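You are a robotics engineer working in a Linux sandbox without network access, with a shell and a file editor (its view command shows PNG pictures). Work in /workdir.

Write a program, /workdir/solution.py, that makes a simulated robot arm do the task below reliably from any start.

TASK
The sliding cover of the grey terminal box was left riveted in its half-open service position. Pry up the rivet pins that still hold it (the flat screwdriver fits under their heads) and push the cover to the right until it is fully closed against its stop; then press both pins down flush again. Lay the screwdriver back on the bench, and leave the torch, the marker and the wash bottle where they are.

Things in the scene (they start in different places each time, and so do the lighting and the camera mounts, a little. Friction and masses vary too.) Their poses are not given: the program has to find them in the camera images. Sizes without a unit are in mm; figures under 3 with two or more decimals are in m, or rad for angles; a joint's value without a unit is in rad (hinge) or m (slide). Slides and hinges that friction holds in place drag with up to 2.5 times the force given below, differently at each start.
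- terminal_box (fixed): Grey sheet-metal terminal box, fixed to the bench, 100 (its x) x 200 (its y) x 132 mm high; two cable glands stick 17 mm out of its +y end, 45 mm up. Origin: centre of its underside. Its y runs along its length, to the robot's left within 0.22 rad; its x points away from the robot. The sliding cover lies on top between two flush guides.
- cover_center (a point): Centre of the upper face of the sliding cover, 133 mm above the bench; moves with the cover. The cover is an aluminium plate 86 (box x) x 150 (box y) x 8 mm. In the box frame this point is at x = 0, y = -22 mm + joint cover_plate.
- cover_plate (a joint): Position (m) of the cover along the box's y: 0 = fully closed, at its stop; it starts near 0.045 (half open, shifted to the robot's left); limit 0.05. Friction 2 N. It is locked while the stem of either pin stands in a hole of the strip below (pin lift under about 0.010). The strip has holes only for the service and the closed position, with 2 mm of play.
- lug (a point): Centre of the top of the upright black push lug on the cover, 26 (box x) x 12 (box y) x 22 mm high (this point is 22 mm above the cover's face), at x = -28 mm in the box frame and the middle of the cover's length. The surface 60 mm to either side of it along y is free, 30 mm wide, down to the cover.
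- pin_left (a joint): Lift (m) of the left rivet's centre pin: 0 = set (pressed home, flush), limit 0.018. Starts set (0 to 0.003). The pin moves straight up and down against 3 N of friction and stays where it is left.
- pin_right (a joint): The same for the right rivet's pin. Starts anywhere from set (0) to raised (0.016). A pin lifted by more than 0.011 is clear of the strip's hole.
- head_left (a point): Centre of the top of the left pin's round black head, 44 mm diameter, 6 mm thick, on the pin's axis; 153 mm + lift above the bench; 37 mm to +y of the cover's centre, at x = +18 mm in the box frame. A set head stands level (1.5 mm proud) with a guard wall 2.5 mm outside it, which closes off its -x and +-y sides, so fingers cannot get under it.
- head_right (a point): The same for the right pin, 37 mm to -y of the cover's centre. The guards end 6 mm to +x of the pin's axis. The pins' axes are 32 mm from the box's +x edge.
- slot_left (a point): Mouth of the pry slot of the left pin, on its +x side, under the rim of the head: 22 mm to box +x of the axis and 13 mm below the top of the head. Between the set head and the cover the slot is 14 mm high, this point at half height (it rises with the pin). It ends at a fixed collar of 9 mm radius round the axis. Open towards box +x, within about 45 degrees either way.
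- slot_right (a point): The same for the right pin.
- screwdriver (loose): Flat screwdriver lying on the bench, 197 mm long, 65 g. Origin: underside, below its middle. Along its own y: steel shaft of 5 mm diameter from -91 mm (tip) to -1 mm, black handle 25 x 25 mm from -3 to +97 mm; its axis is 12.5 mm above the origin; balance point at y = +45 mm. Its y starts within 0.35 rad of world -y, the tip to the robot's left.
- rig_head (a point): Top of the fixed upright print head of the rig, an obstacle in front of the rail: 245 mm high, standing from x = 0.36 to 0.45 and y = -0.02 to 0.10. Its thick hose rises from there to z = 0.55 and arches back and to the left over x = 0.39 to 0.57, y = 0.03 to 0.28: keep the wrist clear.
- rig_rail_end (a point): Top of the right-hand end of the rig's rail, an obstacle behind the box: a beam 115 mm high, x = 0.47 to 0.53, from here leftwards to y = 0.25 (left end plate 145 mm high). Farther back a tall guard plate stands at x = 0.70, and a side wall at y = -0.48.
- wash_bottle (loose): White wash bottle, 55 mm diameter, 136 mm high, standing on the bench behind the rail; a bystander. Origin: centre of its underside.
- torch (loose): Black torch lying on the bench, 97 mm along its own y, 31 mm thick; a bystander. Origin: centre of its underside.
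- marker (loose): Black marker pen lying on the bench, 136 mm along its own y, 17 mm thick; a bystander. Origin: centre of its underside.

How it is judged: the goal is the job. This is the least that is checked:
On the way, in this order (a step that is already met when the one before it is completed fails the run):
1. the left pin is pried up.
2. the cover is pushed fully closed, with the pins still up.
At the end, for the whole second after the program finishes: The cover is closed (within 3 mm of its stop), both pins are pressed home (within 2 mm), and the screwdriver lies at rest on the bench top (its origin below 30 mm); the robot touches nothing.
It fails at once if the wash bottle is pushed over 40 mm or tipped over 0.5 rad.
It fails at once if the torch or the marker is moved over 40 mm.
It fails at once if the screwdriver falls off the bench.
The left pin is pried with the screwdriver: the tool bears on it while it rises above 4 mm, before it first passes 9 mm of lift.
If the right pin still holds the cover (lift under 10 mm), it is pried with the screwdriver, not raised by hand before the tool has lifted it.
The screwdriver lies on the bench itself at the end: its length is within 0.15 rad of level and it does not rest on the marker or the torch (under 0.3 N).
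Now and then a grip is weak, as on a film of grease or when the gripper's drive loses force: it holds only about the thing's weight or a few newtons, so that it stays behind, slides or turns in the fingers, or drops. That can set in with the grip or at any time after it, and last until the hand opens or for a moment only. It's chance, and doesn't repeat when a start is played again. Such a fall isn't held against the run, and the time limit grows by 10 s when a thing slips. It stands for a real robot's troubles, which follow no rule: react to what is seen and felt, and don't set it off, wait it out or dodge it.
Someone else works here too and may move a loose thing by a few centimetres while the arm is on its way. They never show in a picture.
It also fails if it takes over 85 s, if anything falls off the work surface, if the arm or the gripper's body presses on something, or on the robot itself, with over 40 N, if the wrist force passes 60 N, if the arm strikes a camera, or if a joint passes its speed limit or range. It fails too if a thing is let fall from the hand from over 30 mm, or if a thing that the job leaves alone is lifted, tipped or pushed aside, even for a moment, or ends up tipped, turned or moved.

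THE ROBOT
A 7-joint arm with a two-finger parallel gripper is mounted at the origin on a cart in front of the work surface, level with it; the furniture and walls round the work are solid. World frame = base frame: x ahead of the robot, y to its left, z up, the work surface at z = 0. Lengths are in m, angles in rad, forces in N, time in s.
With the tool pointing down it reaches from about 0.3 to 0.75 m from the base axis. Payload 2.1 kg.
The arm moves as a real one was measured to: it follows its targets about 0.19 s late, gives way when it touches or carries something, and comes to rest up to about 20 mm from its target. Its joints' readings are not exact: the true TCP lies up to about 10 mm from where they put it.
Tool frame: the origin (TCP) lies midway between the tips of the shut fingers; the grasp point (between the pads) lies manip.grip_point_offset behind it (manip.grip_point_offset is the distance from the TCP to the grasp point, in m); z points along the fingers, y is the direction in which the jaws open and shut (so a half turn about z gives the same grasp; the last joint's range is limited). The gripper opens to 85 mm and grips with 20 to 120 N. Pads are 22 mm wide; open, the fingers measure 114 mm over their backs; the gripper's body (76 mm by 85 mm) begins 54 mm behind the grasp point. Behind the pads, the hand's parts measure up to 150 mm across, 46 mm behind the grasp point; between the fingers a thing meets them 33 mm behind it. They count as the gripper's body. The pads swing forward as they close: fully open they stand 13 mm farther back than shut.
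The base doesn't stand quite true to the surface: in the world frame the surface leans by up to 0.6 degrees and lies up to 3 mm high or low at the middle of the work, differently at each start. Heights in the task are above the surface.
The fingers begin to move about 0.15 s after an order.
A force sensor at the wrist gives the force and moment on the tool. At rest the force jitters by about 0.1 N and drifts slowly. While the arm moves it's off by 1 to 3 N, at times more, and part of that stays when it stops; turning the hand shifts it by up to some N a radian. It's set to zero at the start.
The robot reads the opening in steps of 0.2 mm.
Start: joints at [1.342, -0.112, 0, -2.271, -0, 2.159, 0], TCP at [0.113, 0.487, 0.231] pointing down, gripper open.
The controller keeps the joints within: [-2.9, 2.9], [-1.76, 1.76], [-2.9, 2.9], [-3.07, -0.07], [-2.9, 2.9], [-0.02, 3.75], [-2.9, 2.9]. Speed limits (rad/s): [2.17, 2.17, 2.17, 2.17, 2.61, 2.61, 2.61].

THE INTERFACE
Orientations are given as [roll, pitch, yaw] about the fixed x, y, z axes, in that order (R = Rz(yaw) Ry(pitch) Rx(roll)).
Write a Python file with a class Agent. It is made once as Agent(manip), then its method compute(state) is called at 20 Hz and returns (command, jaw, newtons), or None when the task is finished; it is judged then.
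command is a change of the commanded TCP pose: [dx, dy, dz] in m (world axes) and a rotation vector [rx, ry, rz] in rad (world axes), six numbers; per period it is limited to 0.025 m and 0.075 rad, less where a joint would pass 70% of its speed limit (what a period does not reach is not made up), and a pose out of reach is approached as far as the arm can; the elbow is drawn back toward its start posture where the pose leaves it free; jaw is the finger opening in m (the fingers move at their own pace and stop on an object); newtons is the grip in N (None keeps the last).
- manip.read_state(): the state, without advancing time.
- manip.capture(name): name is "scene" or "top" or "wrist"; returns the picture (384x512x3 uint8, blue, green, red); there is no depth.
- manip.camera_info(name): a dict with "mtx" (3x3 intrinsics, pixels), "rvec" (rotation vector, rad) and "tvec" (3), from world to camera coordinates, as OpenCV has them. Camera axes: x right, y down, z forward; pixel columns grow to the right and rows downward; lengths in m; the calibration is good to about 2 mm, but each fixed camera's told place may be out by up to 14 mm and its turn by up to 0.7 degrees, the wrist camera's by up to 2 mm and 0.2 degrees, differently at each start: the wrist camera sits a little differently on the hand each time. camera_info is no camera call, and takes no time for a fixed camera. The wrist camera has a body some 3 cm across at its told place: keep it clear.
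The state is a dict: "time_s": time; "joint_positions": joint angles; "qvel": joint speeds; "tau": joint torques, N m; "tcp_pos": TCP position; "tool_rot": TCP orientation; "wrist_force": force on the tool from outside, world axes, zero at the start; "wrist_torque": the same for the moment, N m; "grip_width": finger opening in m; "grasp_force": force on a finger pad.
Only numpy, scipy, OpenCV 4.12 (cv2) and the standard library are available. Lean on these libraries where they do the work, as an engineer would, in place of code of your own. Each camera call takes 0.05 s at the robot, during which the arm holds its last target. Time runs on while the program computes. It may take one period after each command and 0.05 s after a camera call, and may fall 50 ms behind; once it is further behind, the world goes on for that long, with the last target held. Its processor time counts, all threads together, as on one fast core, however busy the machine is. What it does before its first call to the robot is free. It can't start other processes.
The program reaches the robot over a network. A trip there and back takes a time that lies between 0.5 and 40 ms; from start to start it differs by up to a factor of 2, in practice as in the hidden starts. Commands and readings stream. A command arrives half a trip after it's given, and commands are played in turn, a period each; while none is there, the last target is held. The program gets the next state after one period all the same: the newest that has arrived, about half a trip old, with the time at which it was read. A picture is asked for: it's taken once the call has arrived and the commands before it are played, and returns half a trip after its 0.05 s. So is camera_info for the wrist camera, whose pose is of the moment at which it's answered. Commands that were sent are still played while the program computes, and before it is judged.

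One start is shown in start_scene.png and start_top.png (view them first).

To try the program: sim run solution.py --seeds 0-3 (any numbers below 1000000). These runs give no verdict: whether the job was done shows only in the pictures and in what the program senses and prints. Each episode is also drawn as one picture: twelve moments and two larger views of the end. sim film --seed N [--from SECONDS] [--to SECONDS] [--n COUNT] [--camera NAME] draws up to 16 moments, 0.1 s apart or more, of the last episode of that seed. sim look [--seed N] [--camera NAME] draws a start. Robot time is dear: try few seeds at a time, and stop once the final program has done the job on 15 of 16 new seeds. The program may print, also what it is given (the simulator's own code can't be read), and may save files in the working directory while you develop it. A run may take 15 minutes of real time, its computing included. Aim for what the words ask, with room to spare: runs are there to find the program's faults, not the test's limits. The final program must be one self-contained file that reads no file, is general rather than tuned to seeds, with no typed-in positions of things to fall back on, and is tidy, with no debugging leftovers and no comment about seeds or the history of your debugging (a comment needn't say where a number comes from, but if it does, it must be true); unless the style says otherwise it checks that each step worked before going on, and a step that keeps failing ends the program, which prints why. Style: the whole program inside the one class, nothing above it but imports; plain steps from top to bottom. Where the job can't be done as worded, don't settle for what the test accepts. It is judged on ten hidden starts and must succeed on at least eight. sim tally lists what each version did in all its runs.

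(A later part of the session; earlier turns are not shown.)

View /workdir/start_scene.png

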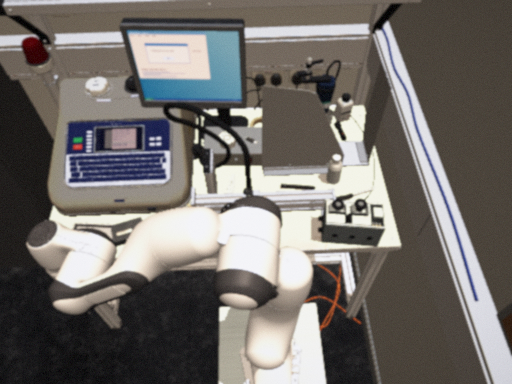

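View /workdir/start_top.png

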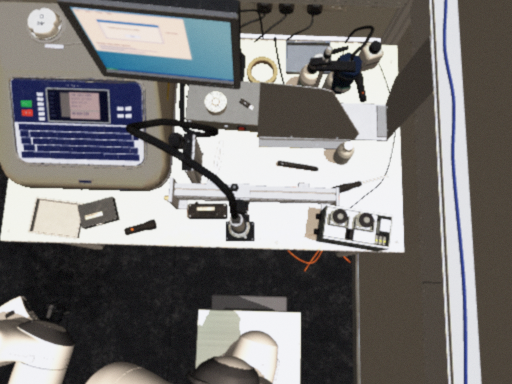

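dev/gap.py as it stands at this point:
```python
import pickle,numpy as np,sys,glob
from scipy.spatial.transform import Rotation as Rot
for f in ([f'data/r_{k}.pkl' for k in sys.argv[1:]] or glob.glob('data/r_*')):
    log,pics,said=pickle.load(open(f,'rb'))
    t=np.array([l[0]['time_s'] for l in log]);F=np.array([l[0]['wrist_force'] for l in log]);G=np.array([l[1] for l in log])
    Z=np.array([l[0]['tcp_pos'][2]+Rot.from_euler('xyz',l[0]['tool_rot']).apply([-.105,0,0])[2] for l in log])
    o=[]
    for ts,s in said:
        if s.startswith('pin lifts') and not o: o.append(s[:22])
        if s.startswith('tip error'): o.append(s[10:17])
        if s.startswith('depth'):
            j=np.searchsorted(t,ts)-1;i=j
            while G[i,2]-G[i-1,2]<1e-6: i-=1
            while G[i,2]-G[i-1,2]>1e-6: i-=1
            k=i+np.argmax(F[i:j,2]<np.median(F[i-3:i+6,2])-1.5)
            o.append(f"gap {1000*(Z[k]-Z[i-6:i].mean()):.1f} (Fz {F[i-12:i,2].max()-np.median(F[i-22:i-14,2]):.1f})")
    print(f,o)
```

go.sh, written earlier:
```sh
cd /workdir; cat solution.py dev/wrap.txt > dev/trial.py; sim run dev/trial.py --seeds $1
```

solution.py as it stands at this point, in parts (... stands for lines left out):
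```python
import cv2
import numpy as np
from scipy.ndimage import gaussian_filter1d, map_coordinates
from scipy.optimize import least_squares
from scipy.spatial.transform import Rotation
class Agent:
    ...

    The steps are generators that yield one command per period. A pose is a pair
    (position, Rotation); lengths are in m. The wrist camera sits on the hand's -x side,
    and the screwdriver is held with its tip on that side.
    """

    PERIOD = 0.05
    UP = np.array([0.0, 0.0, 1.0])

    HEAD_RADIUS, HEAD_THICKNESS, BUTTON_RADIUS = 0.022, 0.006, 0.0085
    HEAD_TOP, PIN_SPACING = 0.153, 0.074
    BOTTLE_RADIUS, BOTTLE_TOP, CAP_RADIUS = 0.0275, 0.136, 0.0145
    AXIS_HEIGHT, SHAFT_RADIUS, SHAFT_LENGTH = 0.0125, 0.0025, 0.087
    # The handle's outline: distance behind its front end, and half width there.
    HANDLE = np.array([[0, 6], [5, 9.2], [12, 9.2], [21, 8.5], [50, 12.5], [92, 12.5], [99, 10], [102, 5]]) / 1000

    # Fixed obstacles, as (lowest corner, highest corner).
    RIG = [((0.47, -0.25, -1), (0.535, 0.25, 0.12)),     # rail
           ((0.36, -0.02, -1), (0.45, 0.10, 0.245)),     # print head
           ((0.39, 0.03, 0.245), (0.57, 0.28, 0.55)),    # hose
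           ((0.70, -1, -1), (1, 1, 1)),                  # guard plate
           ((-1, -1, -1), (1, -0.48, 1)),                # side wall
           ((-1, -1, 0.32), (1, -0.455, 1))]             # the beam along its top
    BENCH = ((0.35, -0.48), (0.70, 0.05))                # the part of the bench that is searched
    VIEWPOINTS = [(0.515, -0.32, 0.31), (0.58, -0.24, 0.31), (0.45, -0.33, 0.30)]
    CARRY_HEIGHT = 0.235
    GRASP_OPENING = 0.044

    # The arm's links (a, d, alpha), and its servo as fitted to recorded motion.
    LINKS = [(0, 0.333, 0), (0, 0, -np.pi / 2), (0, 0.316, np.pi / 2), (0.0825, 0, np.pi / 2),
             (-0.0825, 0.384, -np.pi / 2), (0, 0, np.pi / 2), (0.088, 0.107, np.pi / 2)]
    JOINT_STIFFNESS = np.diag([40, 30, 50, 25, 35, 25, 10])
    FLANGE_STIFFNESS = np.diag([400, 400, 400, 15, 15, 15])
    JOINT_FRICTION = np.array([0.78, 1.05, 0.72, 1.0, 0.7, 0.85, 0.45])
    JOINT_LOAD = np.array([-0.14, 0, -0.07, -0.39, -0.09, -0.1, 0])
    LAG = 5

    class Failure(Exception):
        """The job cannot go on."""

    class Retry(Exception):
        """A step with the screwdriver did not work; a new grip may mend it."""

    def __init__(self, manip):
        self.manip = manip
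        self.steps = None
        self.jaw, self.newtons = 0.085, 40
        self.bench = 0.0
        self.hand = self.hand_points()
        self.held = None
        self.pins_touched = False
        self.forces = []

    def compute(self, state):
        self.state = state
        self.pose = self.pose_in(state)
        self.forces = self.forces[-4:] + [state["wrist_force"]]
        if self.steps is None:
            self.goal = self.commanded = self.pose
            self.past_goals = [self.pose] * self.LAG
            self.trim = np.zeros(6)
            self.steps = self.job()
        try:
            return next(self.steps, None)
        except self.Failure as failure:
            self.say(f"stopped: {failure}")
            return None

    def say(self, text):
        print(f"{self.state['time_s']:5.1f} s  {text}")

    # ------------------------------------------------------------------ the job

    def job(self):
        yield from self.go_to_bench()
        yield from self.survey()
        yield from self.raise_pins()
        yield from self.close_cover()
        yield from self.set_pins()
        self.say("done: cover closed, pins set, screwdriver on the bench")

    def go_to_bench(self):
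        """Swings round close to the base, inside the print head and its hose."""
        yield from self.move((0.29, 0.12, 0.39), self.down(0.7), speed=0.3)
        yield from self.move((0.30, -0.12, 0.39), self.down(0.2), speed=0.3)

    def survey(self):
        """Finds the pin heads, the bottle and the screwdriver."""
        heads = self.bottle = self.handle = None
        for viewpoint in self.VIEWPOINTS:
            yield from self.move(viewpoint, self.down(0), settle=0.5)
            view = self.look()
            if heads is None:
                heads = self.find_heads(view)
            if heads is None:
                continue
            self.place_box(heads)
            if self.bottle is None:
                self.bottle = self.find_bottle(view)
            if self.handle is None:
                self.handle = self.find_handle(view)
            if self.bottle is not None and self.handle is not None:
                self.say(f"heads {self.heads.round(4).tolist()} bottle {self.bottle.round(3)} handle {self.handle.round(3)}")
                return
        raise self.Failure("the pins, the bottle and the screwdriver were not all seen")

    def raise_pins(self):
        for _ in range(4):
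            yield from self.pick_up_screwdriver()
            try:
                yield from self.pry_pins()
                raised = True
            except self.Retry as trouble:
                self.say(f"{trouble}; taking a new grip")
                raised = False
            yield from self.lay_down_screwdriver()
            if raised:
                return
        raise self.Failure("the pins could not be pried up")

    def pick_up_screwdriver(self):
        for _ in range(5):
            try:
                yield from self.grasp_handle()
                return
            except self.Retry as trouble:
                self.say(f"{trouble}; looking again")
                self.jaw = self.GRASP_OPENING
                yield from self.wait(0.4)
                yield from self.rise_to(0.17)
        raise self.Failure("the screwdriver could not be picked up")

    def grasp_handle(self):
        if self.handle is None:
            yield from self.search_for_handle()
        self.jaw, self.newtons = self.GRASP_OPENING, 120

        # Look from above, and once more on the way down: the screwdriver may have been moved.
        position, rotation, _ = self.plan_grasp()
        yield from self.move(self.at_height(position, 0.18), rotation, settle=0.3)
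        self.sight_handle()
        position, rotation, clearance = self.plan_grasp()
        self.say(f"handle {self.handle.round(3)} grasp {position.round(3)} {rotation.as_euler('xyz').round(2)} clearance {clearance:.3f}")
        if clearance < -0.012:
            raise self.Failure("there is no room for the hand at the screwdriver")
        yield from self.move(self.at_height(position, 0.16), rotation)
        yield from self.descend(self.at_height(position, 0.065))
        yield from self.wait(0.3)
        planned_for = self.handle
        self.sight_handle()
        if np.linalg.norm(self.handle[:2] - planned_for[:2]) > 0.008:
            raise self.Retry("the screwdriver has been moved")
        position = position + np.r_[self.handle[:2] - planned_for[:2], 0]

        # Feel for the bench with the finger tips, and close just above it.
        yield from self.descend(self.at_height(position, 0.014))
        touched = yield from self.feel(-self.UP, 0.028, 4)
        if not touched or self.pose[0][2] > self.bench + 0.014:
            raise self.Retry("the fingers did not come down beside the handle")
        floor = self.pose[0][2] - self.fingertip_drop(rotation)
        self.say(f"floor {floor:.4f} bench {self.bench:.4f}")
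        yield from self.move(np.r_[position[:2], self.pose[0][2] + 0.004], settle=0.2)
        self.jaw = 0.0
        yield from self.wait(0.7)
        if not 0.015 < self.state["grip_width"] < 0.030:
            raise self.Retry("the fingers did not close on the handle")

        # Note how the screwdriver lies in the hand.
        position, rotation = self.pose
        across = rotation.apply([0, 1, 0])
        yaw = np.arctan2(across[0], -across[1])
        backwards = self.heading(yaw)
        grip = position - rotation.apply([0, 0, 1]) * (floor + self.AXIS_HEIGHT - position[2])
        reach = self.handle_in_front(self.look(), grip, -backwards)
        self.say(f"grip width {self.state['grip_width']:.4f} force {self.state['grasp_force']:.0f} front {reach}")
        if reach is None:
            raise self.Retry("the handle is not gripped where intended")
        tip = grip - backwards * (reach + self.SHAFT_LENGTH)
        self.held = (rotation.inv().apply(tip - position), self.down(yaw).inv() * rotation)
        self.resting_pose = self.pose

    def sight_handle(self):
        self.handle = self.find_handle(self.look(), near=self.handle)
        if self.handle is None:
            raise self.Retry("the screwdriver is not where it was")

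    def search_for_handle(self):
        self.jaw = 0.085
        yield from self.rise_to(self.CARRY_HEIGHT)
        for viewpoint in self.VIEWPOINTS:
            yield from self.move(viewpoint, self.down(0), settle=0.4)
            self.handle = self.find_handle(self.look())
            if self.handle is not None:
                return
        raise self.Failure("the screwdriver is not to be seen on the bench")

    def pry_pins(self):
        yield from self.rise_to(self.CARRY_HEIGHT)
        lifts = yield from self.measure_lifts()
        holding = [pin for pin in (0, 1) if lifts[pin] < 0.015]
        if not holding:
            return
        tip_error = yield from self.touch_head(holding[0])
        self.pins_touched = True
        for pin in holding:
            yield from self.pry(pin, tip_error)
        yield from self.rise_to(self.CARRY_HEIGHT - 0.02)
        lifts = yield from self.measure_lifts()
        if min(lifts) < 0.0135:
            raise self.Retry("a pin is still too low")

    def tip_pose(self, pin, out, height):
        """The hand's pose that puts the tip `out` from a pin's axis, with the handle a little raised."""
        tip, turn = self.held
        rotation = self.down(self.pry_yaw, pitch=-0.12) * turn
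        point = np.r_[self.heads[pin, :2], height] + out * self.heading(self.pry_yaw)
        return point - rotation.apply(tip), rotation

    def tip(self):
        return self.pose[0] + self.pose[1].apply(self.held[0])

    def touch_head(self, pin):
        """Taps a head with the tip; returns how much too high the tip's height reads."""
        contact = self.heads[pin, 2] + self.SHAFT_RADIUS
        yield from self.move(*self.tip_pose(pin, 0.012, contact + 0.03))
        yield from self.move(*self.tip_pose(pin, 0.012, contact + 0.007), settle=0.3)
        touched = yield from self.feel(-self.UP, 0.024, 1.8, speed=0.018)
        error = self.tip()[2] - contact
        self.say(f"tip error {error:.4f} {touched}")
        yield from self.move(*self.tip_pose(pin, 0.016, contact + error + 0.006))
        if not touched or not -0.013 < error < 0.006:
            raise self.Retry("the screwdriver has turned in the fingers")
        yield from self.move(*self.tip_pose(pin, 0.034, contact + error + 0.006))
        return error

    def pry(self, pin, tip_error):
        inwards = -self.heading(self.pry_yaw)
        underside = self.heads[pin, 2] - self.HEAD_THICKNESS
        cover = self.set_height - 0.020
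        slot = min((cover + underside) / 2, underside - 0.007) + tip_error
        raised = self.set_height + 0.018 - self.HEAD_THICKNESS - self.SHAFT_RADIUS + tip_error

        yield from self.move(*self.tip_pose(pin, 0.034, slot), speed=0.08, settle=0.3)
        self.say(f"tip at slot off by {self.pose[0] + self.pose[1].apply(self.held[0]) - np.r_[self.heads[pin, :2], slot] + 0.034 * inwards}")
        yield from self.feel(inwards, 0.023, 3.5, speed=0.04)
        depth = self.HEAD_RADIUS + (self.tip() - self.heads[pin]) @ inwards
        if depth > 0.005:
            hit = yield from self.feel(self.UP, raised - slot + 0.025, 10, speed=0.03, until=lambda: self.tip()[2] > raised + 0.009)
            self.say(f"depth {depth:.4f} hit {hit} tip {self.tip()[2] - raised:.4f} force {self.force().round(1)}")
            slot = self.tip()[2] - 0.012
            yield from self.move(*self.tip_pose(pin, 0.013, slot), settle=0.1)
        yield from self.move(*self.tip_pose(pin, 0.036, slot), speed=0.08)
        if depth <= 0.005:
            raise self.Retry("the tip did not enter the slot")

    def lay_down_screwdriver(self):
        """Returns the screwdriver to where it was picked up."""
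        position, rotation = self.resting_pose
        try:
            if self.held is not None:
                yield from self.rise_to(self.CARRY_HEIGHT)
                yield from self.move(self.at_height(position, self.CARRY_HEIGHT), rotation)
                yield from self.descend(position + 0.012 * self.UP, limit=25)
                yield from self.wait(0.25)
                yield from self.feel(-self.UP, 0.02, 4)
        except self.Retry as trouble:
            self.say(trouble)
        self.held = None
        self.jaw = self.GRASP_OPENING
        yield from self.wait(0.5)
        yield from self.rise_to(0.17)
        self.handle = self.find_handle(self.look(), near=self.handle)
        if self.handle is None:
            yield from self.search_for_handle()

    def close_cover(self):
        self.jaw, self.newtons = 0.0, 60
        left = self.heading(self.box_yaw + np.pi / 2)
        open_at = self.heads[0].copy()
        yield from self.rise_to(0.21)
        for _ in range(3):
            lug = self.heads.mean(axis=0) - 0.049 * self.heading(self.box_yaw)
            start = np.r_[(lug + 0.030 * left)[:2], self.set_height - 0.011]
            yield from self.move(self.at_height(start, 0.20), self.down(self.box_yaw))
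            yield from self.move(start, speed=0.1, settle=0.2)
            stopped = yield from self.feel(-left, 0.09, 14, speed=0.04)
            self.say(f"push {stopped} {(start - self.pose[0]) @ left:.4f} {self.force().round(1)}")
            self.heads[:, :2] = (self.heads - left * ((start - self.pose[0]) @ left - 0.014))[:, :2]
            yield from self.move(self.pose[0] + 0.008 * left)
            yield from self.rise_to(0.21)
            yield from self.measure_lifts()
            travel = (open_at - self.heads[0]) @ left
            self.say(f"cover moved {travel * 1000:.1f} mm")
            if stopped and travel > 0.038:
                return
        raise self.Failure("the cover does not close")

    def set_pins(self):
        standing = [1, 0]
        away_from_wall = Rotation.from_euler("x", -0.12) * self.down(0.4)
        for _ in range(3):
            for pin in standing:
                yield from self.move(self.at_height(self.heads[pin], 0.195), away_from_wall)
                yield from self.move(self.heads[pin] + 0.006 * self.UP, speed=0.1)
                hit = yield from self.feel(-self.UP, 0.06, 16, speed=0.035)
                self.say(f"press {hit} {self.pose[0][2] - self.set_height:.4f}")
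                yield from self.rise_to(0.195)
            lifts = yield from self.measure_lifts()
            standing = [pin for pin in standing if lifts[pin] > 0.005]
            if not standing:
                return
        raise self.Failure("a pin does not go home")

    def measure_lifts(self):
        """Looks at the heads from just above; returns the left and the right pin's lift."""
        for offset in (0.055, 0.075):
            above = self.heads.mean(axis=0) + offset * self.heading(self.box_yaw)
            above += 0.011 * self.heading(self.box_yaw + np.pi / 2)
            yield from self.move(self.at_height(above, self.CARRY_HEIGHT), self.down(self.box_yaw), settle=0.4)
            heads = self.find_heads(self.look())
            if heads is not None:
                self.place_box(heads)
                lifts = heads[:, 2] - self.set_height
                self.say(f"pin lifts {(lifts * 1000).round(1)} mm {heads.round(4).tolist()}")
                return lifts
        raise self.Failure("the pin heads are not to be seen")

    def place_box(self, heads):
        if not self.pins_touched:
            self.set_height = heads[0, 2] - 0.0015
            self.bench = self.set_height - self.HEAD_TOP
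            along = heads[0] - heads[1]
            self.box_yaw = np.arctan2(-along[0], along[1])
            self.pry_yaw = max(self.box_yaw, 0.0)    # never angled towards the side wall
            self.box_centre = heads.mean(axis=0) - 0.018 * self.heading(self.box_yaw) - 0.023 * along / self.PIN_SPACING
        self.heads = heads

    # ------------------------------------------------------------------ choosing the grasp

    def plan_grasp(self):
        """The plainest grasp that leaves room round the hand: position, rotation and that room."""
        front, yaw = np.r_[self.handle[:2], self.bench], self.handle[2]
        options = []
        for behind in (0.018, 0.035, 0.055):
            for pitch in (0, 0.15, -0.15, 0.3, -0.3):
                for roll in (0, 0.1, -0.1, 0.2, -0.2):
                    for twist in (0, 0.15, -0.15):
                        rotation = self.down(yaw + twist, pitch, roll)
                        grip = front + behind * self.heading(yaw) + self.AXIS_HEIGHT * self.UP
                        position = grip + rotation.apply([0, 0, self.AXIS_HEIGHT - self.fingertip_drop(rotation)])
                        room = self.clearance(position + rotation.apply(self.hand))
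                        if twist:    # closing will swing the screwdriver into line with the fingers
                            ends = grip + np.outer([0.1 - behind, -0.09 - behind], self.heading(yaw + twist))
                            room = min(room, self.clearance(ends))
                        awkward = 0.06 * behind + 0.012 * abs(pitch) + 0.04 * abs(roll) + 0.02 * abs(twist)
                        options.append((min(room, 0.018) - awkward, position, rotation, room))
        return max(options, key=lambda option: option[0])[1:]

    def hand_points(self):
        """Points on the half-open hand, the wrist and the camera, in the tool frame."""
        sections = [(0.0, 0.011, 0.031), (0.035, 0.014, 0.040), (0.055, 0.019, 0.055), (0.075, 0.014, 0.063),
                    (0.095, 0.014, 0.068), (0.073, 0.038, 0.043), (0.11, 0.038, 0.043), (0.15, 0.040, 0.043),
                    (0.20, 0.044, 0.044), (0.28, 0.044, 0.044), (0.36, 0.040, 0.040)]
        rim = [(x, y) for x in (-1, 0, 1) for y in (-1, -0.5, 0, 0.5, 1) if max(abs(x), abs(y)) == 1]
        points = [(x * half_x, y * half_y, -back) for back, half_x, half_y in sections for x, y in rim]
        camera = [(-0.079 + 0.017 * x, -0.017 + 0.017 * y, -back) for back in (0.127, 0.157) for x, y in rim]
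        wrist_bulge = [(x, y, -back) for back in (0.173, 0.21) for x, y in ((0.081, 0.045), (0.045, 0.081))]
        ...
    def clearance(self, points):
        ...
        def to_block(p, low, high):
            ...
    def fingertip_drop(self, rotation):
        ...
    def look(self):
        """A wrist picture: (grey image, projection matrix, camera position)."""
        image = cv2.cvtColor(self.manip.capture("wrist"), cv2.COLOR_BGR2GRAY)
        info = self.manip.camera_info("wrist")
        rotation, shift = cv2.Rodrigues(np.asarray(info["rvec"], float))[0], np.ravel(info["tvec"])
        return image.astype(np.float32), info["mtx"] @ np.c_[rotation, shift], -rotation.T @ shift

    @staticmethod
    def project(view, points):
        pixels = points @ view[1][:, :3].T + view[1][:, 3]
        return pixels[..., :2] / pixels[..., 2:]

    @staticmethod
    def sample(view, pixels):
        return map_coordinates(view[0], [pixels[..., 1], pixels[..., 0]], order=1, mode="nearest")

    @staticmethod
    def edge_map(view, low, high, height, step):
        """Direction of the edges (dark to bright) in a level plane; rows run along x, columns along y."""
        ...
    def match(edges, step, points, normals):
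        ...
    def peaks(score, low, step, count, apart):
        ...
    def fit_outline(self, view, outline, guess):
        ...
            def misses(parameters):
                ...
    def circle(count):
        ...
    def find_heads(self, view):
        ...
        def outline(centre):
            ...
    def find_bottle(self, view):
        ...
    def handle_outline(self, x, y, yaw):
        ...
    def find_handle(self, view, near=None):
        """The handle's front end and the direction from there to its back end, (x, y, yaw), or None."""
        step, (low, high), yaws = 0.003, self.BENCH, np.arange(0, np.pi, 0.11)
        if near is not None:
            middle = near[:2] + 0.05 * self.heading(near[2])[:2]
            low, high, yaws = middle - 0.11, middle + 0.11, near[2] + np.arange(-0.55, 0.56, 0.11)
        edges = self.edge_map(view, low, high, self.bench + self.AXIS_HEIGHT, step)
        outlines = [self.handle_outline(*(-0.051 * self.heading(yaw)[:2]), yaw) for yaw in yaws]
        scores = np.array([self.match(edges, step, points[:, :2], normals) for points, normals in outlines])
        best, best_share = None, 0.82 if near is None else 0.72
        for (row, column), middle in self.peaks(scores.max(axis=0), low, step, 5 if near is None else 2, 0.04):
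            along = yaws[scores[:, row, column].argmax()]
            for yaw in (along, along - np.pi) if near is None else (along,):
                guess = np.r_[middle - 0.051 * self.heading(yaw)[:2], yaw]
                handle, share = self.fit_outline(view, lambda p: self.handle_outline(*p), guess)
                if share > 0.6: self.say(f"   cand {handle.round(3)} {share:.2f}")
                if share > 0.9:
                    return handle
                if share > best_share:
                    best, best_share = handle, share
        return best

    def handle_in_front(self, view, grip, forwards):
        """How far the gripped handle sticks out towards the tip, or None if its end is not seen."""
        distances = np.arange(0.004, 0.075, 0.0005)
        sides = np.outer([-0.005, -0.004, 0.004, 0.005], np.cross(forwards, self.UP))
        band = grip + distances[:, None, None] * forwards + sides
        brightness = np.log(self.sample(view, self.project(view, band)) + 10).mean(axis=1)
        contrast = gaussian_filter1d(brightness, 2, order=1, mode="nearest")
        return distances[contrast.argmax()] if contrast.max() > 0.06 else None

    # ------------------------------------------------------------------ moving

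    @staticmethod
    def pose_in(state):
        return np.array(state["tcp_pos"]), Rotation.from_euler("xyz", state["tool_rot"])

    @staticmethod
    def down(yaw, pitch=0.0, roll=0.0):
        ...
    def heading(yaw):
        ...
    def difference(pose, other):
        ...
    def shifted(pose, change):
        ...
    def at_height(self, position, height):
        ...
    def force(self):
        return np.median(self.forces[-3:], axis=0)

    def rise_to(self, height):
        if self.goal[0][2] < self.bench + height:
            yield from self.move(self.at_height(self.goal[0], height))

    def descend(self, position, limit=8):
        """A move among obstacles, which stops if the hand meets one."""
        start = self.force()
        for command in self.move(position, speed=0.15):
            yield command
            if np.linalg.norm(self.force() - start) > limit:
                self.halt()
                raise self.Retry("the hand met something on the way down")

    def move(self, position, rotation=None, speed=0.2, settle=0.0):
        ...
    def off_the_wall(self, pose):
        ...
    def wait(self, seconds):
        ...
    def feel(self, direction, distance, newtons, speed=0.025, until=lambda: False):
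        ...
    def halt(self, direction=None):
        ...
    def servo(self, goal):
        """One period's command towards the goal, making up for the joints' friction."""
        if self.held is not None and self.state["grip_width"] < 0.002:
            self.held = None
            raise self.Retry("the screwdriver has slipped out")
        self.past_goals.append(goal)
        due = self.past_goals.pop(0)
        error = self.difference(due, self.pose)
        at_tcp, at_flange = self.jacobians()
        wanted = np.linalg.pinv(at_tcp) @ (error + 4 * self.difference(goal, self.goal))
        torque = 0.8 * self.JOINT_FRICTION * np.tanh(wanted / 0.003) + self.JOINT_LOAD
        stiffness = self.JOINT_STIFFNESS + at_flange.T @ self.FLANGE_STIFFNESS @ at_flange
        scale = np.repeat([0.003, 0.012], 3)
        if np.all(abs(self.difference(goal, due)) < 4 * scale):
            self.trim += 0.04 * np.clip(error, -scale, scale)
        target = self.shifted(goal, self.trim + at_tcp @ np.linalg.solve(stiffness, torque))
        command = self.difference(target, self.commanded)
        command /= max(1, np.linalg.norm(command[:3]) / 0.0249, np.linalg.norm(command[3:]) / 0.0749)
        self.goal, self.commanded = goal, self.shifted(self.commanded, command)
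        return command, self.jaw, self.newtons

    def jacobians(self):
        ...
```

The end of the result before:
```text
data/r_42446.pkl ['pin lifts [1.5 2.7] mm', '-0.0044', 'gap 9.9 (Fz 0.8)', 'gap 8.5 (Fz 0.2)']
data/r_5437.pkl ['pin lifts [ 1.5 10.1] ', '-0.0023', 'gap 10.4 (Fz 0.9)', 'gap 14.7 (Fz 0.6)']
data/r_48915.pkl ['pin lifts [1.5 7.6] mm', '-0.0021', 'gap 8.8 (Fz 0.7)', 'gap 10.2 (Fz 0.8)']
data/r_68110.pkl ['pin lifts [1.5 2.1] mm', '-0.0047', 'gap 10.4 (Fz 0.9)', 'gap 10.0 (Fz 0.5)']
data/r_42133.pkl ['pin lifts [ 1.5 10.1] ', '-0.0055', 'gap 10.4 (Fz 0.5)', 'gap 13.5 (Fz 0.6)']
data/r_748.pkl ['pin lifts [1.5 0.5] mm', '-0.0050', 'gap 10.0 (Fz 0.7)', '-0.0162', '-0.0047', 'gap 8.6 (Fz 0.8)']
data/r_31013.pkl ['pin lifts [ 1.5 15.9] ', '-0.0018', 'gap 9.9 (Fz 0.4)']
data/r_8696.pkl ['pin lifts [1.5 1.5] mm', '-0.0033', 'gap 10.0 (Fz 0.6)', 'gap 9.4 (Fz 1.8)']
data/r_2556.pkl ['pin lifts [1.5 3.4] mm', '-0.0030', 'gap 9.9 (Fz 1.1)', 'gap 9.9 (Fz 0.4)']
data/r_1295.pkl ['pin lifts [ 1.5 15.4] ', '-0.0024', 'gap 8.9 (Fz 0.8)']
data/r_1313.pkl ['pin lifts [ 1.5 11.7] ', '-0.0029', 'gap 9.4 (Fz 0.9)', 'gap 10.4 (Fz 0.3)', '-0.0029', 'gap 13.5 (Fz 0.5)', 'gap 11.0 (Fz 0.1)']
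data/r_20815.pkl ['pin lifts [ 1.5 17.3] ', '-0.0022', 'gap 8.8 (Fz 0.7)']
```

```bash
cd /workdir; cp solution.py dev/v1_solution.py; python3 - <<'E'
s=open('solution.py').read()
a=s.index("    def __init__(self, manip):"); b=s.index("    # ------------------------------------------------------------------ choosing the grasp")
new='''    def __init__(self, manip):
        self.manip = manip
        self.steps = None
        self.jaw, self.newtons = 0.085, 40
        self.forces = []
        self.hand = self.hand_points()
        self.bench = 0.0
        self.heads = self.bottle = self.handle = None
        self.pins_touched = False
        self.holding = False

    def compute(self, state):
        self.state = state
        self.pose = np.array(state["tcp_pos"]), Rotation.from_euler("xyz", state["tool_rot"])
        self.forces = self.forces[-4:] + [np.array(state["wrist_force"])]
        if self.steps is None:
            self.goal = self.commanded = self.pose
            self.past_goals = [self.pose] * self.LAG
            self.trim = np.zeros(6)
            self.steps = self.job()
        try:
            return next(self.steps, None)
        except self.Failure as failure:
            self.say(f"stopped: {failure}")
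            return None

    def say(self, text):
        print(f"{self.state['time_s']:5.1f} s  {text}")

    # ------------------------------------------------------------------ the job

    def job(self):
        yield from self.go_to_bench()
        yield from self.survey()
        yield from self.raise_pins()
        yield from self.close_cover()
        yield from self.set_pins()
        self.say("done: cover closed, pins set, screwdriver on the bench")

    def go_to_bench(self):
        """Swings round close to the base, inside the print head and its hose."""
        yield from self.move((0.29, 0.12, 0.39), self.down(0.7), speed=0.3)
        yield from self.move((0.30, -0.12, 0.39), self.down(0.2), speed=0.3)

    def survey(self):
        """Finds the pin heads, the bottle and the screwdriver."""
        for viewpoint in self.VIEWPOINTS:
            yield from self.move(viewpoint, self.down(0), settle=0.5)
            view = self.look()
            if self.heads is None:
                self.locate_box(view)
            if self.bottle is None:
                self.bottle = self.find_bottle(view)
            if self.handle is None:
                self.handle = self.find_handle(view)
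            if all(thing is not None for thing in (self.heads, self.bottle, self.handle)):
                return
        raise self.Failure("the pins, the bottle and the screwdriver were not all seen")

    def raise_pins(self):
        """Fetches the screwdriver, pries the pins up and puts it back; after a slip, all over again."""
        for _ in range(4):
            yield from self.pick_up_screwdriver()
            try:
                yield from self.lift_screwdriver()
                yield from self.pry_pins()
                raised = True
            except self.Retry as trouble:
                self.say(f"{trouble}; taking a new grip")
                raised = False
            yield from self.lay_down_screwdriver()
            if raised:
                return
        raise self.Failure("the pins could not be pried up")

    def pick_up_screwdriver(self):
        for _ in range(5):
            try:
                position = yield from self.approach_handle()
                yield from self.grip_handle(position)
                return
            except self.Retry as trouble:
                self.say(f"{trouble}; looking again")
                self.jaw = self.GRASP_OPENING
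                yield from self.wait(0.4)
                yield from self.rise_to(self.LOOK_HEIGHT)
        raise self.Failure("the screwdriver could not be picked up")

    def approach_handle(self):
        """Comes down over the handle and returns where to grip it. It may be moved meanwhile."""
        if self.handle is None:
            yield from self.search_for_handle()
        self.jaw, self.newtons = self.GRASP_OPENING, 120
        position, rotation, _ = self.plan_grasp()
        yield from self.move(self.at_height(position, self.LOOK_HEIGHT), rotation, settle=0.3)

        view = self.look()
        bottle = self.find_bottle(view)
        if bottle is not None and np.linalg.norm(bottle - self.bottle) < 0.06:
            self.bottle = bottle
        self.handle = self.find_handle(view, near=self.handle)
        if self.handle is None:
            raise self.Retry("the screwdriver is not where it was")
        position, rotation, room = self.plan_grasp()
        if room < -0.012:
            raise self.Failure("there is no room for the hand at the screwdriver")
        yield from self.move(self.at_height(position, 0.16), rotation)
        yield from self.descend(self.at_height(position, 0.065), limit=8)
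        yield from self.wait(0.3)

        handle = self.find_handle(self.look(), near=self.handle)
        if handle is None:
            raise self.Retry("the handle is not between the fingers")
        shift, self.handle = handle - self.handle, handle
        if np.linalg.norm(shift[:2]) > 0.008 or abs(shift[2]) > 0.1:
            raise self.Retry("the screwdriver has been moved")
        return position + np.r_[shift[:2], 0]

    def grip_handle(self, position):
        """Feels for the bench, closes just above it, and notes how the screwdriver lies in the hand."""
        yield from self.descend(self.at_height(position, 0.018), limit=8)
        touched = yield from self.feel(-self.UP, 0.032, 4)
        floor = self.pose[0][2] - self.fingertip_drop(self.pose[1])
        if not touched or floor > self.bench + 0.012:
            raise self.Retry("the fingers did not come down beside the handle")
        yield from self.move(np.r_[position[:2], self.pose[0][2] + 0.0045], settle=0.2)
        self.jaw = 0.0
        yield from self.wait(0.7)
        self.check_grip()

        position, rotation = self.resting_pose = self.pose
        across = rotation.apply([0, 1, 0])
        self.turn_in_hand = self.down(np.arctan2(across[0], -across[1])).inv() * rotation
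        self.grip_in_hand = np.array([0, 0, position[2] - floor - self.AXIS_HEIGHT])
        self.stick_out = self.find_handle_end(self.look(), 0.005, 0.075)
        if self.stick_out is None:
            raise self.Retry("the handle is not gripped where intended")
        self.tip_in_hand = self.grip_in_hand + self.turn_in_hand.inv().apply([-self.stick_out - self.SHAFT_LENGTH, 0, 0])
        self.holding = True

    def check_grip(self):
        if not 0.015 < self.state["grip_width"] < 0.030:
            raise self.Retry("the fingers are not on the handle")
        if self.state["grasp_force"] < 0.4 * self.newtons:
            raise self.Retry("the grip is weak")

    def lift_screwdriver(self):
        """Lifts a little and makes sure that the screwdriver came along as it lay, then lifts it clear."""
        yield from self.rise_to(0.05)
        yield from self.wait(0.25)
        self.check_grip()
        if self.find_handle_end(self.look(), self.stick_out - 0.004, self.stick_out + 0.004) is None:
            raise self.Retry("the screwdriver has shifted in the fingers")
        yield from self.rise_to(self.CARRY_HEIGHT)
        self.check_grip()

    def search_for_handle(self):
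        self.jaw = 0.085
        yield from self.rise_to(self.CARRY_HEIGHT)
        for viewpoint in self.VIEWPOINTS:
            yield from self.move(viewpoint, self.down(0), settle=0.4)
            self.handle = self.find_handle(self.look())
            if self.handle is not None:
                return
        raise self.Failure("the screwdriver is not to be seen lying on the bench")

    def pry_pins(self):
        """Pries up the left pin, and the right one unless it is well clear already."""
        lifts = yield from self.measure_lifts()
        low_pins = [pin for pin in (self.LEFT, self.RIGHT) if lifts[pin] < 0.015]
        if not low_pins:
            return
        self.pins_touched = True
        yield from self.touch_head(low_pins[0])
        for pin in low_pins:
            if not (yield from self.pry(pin)):
                self.say("the tip missed the slot; feeling for the head again")
                yield from self.touch_head(pin)
                if not (yield from self.pry(pin)):
                    raise self.Retry("the tip does not enter the slot")
        yield from self.rise_to(self.CARRY_HEIGHT - 0.02)
        lifts = yield from self.measure_lifts()
        if min(lifts) < 0.0135:
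            raise self.Retry("a pin is still too low")

    def tip(self):
        return self.pose[0] + self.pose[1].apply(self.tip_in_hand)

    def move_tip(self, pin, out, height, **options):
        """Puts the tip `out` from a pin's axis, pointing at it, with the handle a little raised."""
        rotation = self.down(self.pry_yaw, pitch=-0.12) * self.turn_in_hand
        point = np.r_[self.heads[pin, :2], height] + out * self.heading(self.pry_yaw)
        yield from self.move(point - rotation.apply(self.tip_in_hand), rotation, **options)

    def touch_head(self, pin):
        """Taps a head with the tip, to learn by how much the tip's height reads too high."""
        self.check_grip()
        contact = self.heads[pin, 2] + self.SHAFT_RADIUS
        if self.tip()[2] < contact + 0.015:
            yield from self.move_tip(pin, 0.036, contact + 0.015)
        yield from self.move_tip(pin, 0.012, contact + 0.025)
        yield from self.move_tip(pin, 0.012, contact + 0.007, settle=0.3)
        touched = yield from self.feel(-self.UP, 0.024, 1.8, speed=0.018)
        self.tip_error = self.tip()[2] + self.TOUCH_FLEX - contact
        if not touched or abs(self.tip_error) > 0.010:
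            raise self.Retry("the screwdriver has turned in the fingers")
        yield from self.move_tip(pin, 0.016, contact + self.tip_error + 0.004)
        yield from self.move_tip(pin, 0.034, contact + self.tip_error + 0.004)

    def pry(self, pin):
        """Slides the tip under a head and lifts the pin to its stop; returns whether the tip went in."""
        self.check_grip()
        inwards = -self.heading(self.pry_yaw)
        cover, underside = self.set_height - 0.020, self.heads[pin, 2] - self.HEAD_THICKNESS
        height = (cover + underside) / 2 + 0.001 + self.tip_error
        highest = self.set_height + self.PIN_TRAVEL - self.HEAD_THICKNESS - self.SHAFT_RADIUS + self.tip_error + 0.007

        yield from self.move_tip(pin, 0.034, height, speed=0.08, settle=0.3)
        yield from self.feel(inwards, 0.023, 3.5, speed=0.04)
        entered = self.HEAD_RADIUS + (self.tip() - self.heads[pin]) @ inwards > 0.005
        if entered:
            yield from self.feel(self.UP, highest - height + 0.02, 10, speed=0.03, until=lambda: self.tip()[2] > highest)
            height = self.tip()[2] - 0.012
            yield from self.move_tip(pin, 0.013, height, settle=0.1)
        yield from self.move_tip(pin, 0.036, height, speed=0.08)
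        return entered

    def lay_down_screwdriver(self):
        """Returns the screwdriver to where it was picked up, and sees that it lies on the bench."""
        position, rotation = self.resting_pose
        try:
            if self.holding and np.linalg.norm(self.difference(self.goal, self.resting_pose)[[0, 1, 5]]) > 0.04:
                yield from self.rise_to(self.CARRY_HEIGHT)
                yield from self.move(self.at_height(position, self.CARRY_HEIGHT), rotation)
            if self.holding:
                yield from self.descend(position + 0.012 * self.UP, limit=10)
                yield from self.wait(0.25)
        except self.Retry as trouble:
            self.say(trouble)
        if self.holding:
            # In a light grip, a screwdriver that has turned is levelled by the bench.
            self.holding, self.newtons = False, 20
            if self.pose[0][2] > position[2] + 0.018:
                yield from self.wait(0.2)
                yield from self.feel(-self.UP, self.pose[0][2] - position[2], 20, speed=0.05)
            yield from self.feel(-self.UP, 0.025, 6)
        self.jaw = self.GRASP_OPENING
        yield from self.wait(0.5)
        yield from self.rise_to(self.LOOK_HEIGHT)
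        self.handle = self.find_handle(self.look(), near=self.handle)
        if self.handle is None:
            yield from self.search_for_handle()

    def close_cover(self):
        """Pushes the lug to the right with the shut fingers until the stop is felt."""
        self.jaw, self.newtons = 0.0, 60
        left = self.heading(self.box_yaw + np.pi / 2)
        open_heads = self.heads
        yield from self.rise_to(0.21)
        for _ in range(3):
            lug = self.heads.mean(axis=0) - 0.049 * self.heading(self.box_yaw)
            beside_lug = np.r_[(lug + 0.030 * left)[:2], self.set_height - 0.011]
            yield from self.move(self.at_height(beside_lug, 0.20), self.down(self.box_yaw))
            yield from self.move(beside_lug, speed=0.1, settle=0.2)
            stopped = yield from self.feel(-left, 0.09, 14, speed=0.04)
            yield from self.move(self.pose[0] + 0.008 * left)
            yield from self.rise_to(0.21)
            self.heads = open_heads - self.COVER_TRAVEL * left
            yield from self.measure_lifts()
            travel = (open_heads - self.heads).mean(axis=0) @ left
            self.say(f"the cover has moved {travel * 1000:.1f} mm")
            if stopped and travel > self.COVER_TRAVEL - 0.006:
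                return
        raise self.Failure("the cover does not close")

    def set_pins(self):
        """Presses each head down with the shut fingers until it goes no further."""
        standing = [self.RIGHT, self.LEFT]
        away_from_wall = Rotation.from_euler("x", -0.12) * self.down(0.4)
        for _ in range(3):
            firm = {}
            for pin in standing:
                yield from self.move(self.at_height(self.heads[pin], 0.195), away_from_wall)
                yield from self.move(self.heads[pin] + 0.006 * self.UP, speed=0.1)
                firm[pin] = yield from self.feel(-self.UP, 0.06, 16, speed=0.035)
                yield from self.rise_to(0.195)
            lifts = yield from self.measure_lifts()
            standing = [pin for pin in standing if not firm[pin] or lifts[pin] > 0.005]
            if not standing:
                return
        raise self.Failure("a pin does not go home")

    def measure_lifts(self):
        """Looks at the heads from just above; returns the left and the right pin's lift."""
        for ahead in (0.055, 0.075):
            above = self.heads.mean(axis=0) + Rotation.from_euler("z", self.box_yaw).apply([ahead, 0.011, 0])
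            yield from self.move(self.at_height(above, self.CARRY_HEIGHT), self.down(self.box_yaw), settle=0.4)
            if self.locate_box(self.look()):
                lifts = self.heads[:, 2] - self.set_height
                self.say(f"pin lifts: left {lifts[0] * 1000:.1f} mm, right {lifts[1] * 1000:.1f} mm")
                return lifts
        raise self.Failure("the pin heads are not to be seen")

    def locate_box(self, view):
        """Updates the heads' places; while the left pin is still set, they also place the box and the bench."""
        heads = self.find_heads(view)
        if heads is None:
            return False
        self.heads = heads
        if not self.pins_touched:
            self.set_height = heads[self.LEFT, 2] - 0.0015
            self.bench = self.set_height - self.HEAD_TOP
            along = heads[self.LEFT] - heads[self.RIGHT]
            self.box_yaw = np.arctan2(-along[0], along[1])
            self.box_centre = heads.mean(axis=0) - Rotation.from_euler("z", self.box_yaw).apply([0.018, 0.023, 0])
            self.pry_yaw = max(self.box_yaw, 0.0)    # the hand is never angled towards the side wall
        return True

'''
s=s[:a]+new+s[b:]
def rep(a,b):
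    global s
    assert a in s,a
    s=s.replace(a,b)
rep("""    HEAD_TOP, PIN_SPACING = 0.153, 0.074
""","""    HEAD_TOP, PIN_SPACING, PIN_TRAVEL, COVER_TRAVEL = 0.153, 0.074, 0.018, 0.045
""")
rep("    UP = np.array([0.0, 0.0, 1.0])\n","    UP = np.array([0.0, 0.0, 1.0])\n    LEFT, RIGHT = 0, 1\n")
rep("""    CARRY_HEIGHT = 0.235
    GRASP_OPENING = 0.044
""","""    LOOK_HEIGHT, CARRY_HEIGHT = 0.175, 0.235
    GRASP_OPENING = 0.044
    TOUCH_FLEX = 0.0025    # how far the tip gives way before a touch is felt
""")
rep("""                if share > 0.6: self.say(f"   cand {handle.round(3)} {share:.2f}")\n""","")
a=s.index("    def handle_in_front"); b=s.index("    # ------------------------------------------------------------------ moving")
s=s[:a]+'''    def find_handle_end(self, view, nearest, farthest):
        """How far the gripped handle sticks out towards the tip, or None if it does not end in that range."""
        distances = np.arange(nearest - 0.002, farthest + 0.002, 0.0005)
        band = np.array([[(-distance, side, 0) for side in (-0.005, -0.004, 0.004, 0.005)] for distance in distances])
        in_hand = self.grip_in_hand + band @ self.turn_in_hand.as_matrix()
        points = self.pose[0] + in_hand @ self.pose[1].as_matrix().T
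        brightness = np.log(self.sample(view, self.project(view, points)) + 10).mean(axis=1)
        contrast = gaussian_filter1d(np.minimum(brightness, brightness.min() + 0.9), 2, order=1, mode="nearest")
        return distances[contrast.argmax()] if contrast.max() > 0.04 else None

'''+s[b:]
a=s.index("    @staticmethod\n    def pose_in"); b=s.index("    @staticmethod\n    def down")
s=s[:a]+s[b:]
rep("def descend(self, position, limit=8):","def descend(self, position, limit):")
rep("""        if self.held is not None and self.state["grip_width"] < 0.002:
            self.held = None
""","""        if self.holding and self.state["grip_width"] < 0.002:
            self.holding = False
""")
open('solution.py','w').write(s)
E
cat > dev/wrap.txt <<'E'


import pickle, time as _t
_Base = Agent
class Agent(_Base):
    def __init__(s, m):
        super().__init__(m); s._log=[]; s._pics=[]; s._said=[]
    def note(s, t): s._said.append((s.state['time_s'],t))
    def say(s, t):
        s.note(t); super().say(t)
    def look(s):
        v=super().look(); s._pics.append((s.state['time_s'],v[0].astype(np.uint8),v[1],v[2])); return v
    def plan_grasp(s):
        r=super().plan_grasp(); s._plan=f"handle {s.handle.round(3)} bottle {s.bottle.round(3)} rpy {r[1].as_euler('xyz').round(2)} room {r[2]*1000:.0f}"; return r
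    def grip_handle(s,p):
        yield from super().grip_handle(p)
        s.say(f"  {s._plan} out {s.stick_out*1000:.1f} w {s.state['grip_width']*1000:.1f}")
    def touch_head(s,p):
        yield from super().touch_head(p); s.say(f"tip error {s.tip_error:.4f}")
    def feel(s,d,*a,**k):
        r=yield from super().feel(d,*a,**k)
        if d[2]>.9: s.note('depth')
        return r
    def compute(s, st):
        r=None
        try:
            r=super().compute(st)
            s._log.append((st,s.goal[0].copy(),s.goal[1].as_rotvec(),s.trim.copy()))
        finally:
            if r is None or (st['time_s']>84 and len(s._log)%20==0):
                key=int(s._pics[0][1].sum())%100000
                pickle.dump((s._log,s._pics,s._said),open(f'/workdir/data/r_{key}.pkl','wb'))
                if r is None: print('log',key)
        return r
E
mkdir -p data/old; mv data/r_* data/old; bash dev/go.sh 7-12 | grep -v drawn; python3 dev/gap.py
```

```text
seed 7: ran (62.15 s, 0.55 s of it while the program computed)
  peaks (forces smoothed over 0.04 s; joint_speed as a share of its limit): {'wrist_N': 21.97, 'joint_speed': 0.58}
  printed:
     11.9 s  the grip is weak; looking again
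     15.4 s  the handle is not between the fingers; looking again
     21.8 s    handle [ 0.569 -0.37   1.791] bottle [ 0.646 -0.297] rpy [2.94 0.   1.79] room 17 out 17.0 w 23.3
     26.5 s  pin lifts: left 1.5 mm, right 0.2 mm
     29.4 s  tip error -0.0022
     39.2 s  pin lifts: left 17.5 mm, right 17.1 mm
     53.6 s  pin lifts: left 17.9 mm, right 17.7 mm
     53.6 s  the cover has moved 45.2 mm
     60.7 s  pin lifts: left -1.3 mm, right -0.8 mm
     60.7 s  done: cover closed, pins set, screwdriver on the bench
    log 748
seed 8: ran (51.83 s, 0.21 s of it while the program computed)
  peaks (forces smoothed over 0.04 s; joint_speed as a share of its limit): {'wrist_N': 23.08, 'joint_speed': 0.57}; upsets: ['screwdriver was moved 16 mm at 7.2 s']
  printed:
     11.9 s    handle [ 0.573 -0.361  1.895] bottle [ 0.649 -0.291] rpy [2.94 0.   1.9 ] room 15 out 18.0 w 23.5
     16.5 s  pin lifts: left 1.5 mm, right 3.2 mm
     19.3 s  tip error -0.0026
     29.2 s  pin lifts: left 19.3 mm, right 19.2 mm
     43.3 s  pin lifts: left 19.8 mm, right 20.2 mm
     43.3 s  the cover has moved 45.6 mm
     50.4 s  pin lifts: left 0.7 mm, right 1.4 mm
     50.4 s  done: cover closed, pins set, screwdriver on the bench
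    log 13971
seed 9: ran (48.63 s, 0.17 s of it while the program computed)
  peaks (forces smoothed over 0.04 s; joint_speed as a share of its limit): {'wrist_N': 23.62, 'joint_speed': 0.58}; upsets: ['screwdriver was moved 22 mm at 6.5 s']
  printed:
     11.4 s    handle [ 0.533 -0.376  1.222] bottle [ 0.646 -0.309] rpy [-3.04  0.    1.22] room 16 out 17.5 w 22.7
     15.2 s  pin lifts: left 1.5 mm, right 9.2 mm
     18.1 s  tip error -0.0032
     27.6 s  pin lifts: left 17.4 mm, right 17.8 mm
     40.2 s  pin lifts: left 18.4 mm, right 19.0 mm
     40.2 s  the cover has moved 45.4 mm
     47.2 s  pin lifts: left -0.5 mm, right 0.4 mm
     47.2 s  done: cover closed, pins set, screwdriver on the bench
    log 67899
seed 10: ran (48.96 s, 0.17 s of it while the program computed)
  peaks (forces smoothed over 0.04 s; joint_speed as a share of its limit): {'wrist_N': 24.33, 'joint_speed': 0.59}
  printed:
     11.7 s    handle [ 0.562 -0.373  1.618] bottle [ 0.646 -0.3  ] rpy [3.04 0.   1.62] room 16 out 17.0 w 22.9
     15.9 s  pin lifts: left 1.5 mm, right 11.8 mm
     18.2 s  tip error 0.0080
     27.4 s  pin lifts: left 18.9 mm, right 19.2 mm
     40.5 s  pin lifts: left 19.5 mm, right 19.7 mm
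     40.5 s  the cover has moved 45.1 mm
     47.5 s  pin lifts: left 0.5 mm, right 1.1 mm
     47.5 s  done: cover closed, pins set, screwdriver on the bench
    log 50581
seed 11: ran (48.35 s, 0.27 s of it while the program computed)
  peaks (forces smoothed over 0.04 s; joint_speed as a share of its limit): {'wrist_N': 24.5, 'joint_speed': 0.51}
  printed:
     11.2 s    handle [ 0.553 -0.377  1.279] bottle [ 0.651 -0.31 ] rpy [-3.14  0.    1.28] room 15 out 20.5 w 22.7
     15.0 s  pin lifts: left 1.5 mm, right 6.6 mm
     17.7 s  tip error 0.0013
     27.2 s  pin lifts: left 20.0 mm, right 20.1 mm
     39.7 s  pin lifts: left 21.3 mm, right 21.5 mm
     39.7 s  the cover has moved 45.2 mm
     46.9 s  pin lifts: left 1.6 mm, right 2.5 mm
     46.9 s  done: cover closed, pins set, screwdriver on the bench
    log 17168
seed 12: ran (49.91 s, 0.22 s of it while the program computed)
  peaks (forces smoothed over 0.04 s; joint_speed as a share of its limit): {'wrist_N': 23.62, 'joint_speed': 0.62}
  printed:
     11.2 s    handle [ 0.569 -0.363  1.295] bottle [ 0.654 -0.31 ] rpy [ 2.94 -0.15  1.3 ] room 17 out 18.0 w 23.3
     15.4 s  pin lifts: left 1.5 mm, right 13.9 mm
     18.4 s  tip error -0.0046
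     27.9 s  pin lifts: left 17.5 mm, right 18.2 mm
     41.3 s  pin lifts: left 17.9 mm, right 18.9 mm
     41.3 s  the cover has moved 45.9 mm
     48.5 s  pin lifts: left -1.1 mm, right 0.5 mm
     48.5 s  done: cover closed, pins set, screwdriver on the bench
    log 25763
6 run
data/r_13971.pkl ['pin lifts: left 1.5 mm', '-0.0026', 'gap 6.1 (Fz 0.4)', 'gap 10.2 (Fz 0.7)']
data/r_748.pkl ['pin lifts: left 1.5 mm', '-0.0022', 'gap 6.7 (Fz 0.8)', 'gap 10.0 (Fz 0.5)']
data/r_67899.pkl ['pin lifts: left 1.5 mm', '-0.0032', 'gap 4.8 (Fz 0.6)', 'gap 8.8 (Fz 0.5)']
data/r_25763.pkl ['pin lifts: left 1.5 mm', '-0.0046', 'gap 7.1 (Fz 0.5)', 'gap 16.4 (Fz 0.0)']
data/r_50581.pkl ['pin lifts: left 1.5 mm', '0.0080', 'gap 4.1 (Fz 1.0)', 'gap 8.3 (Fz 0.4)']
data/r_17168.pkl ['pin lifts: left 1.5 mm', '0.0013', 'gap 5.0 (Fz 0.8)', 'gap 7.5 (Fz 0.5)']
```

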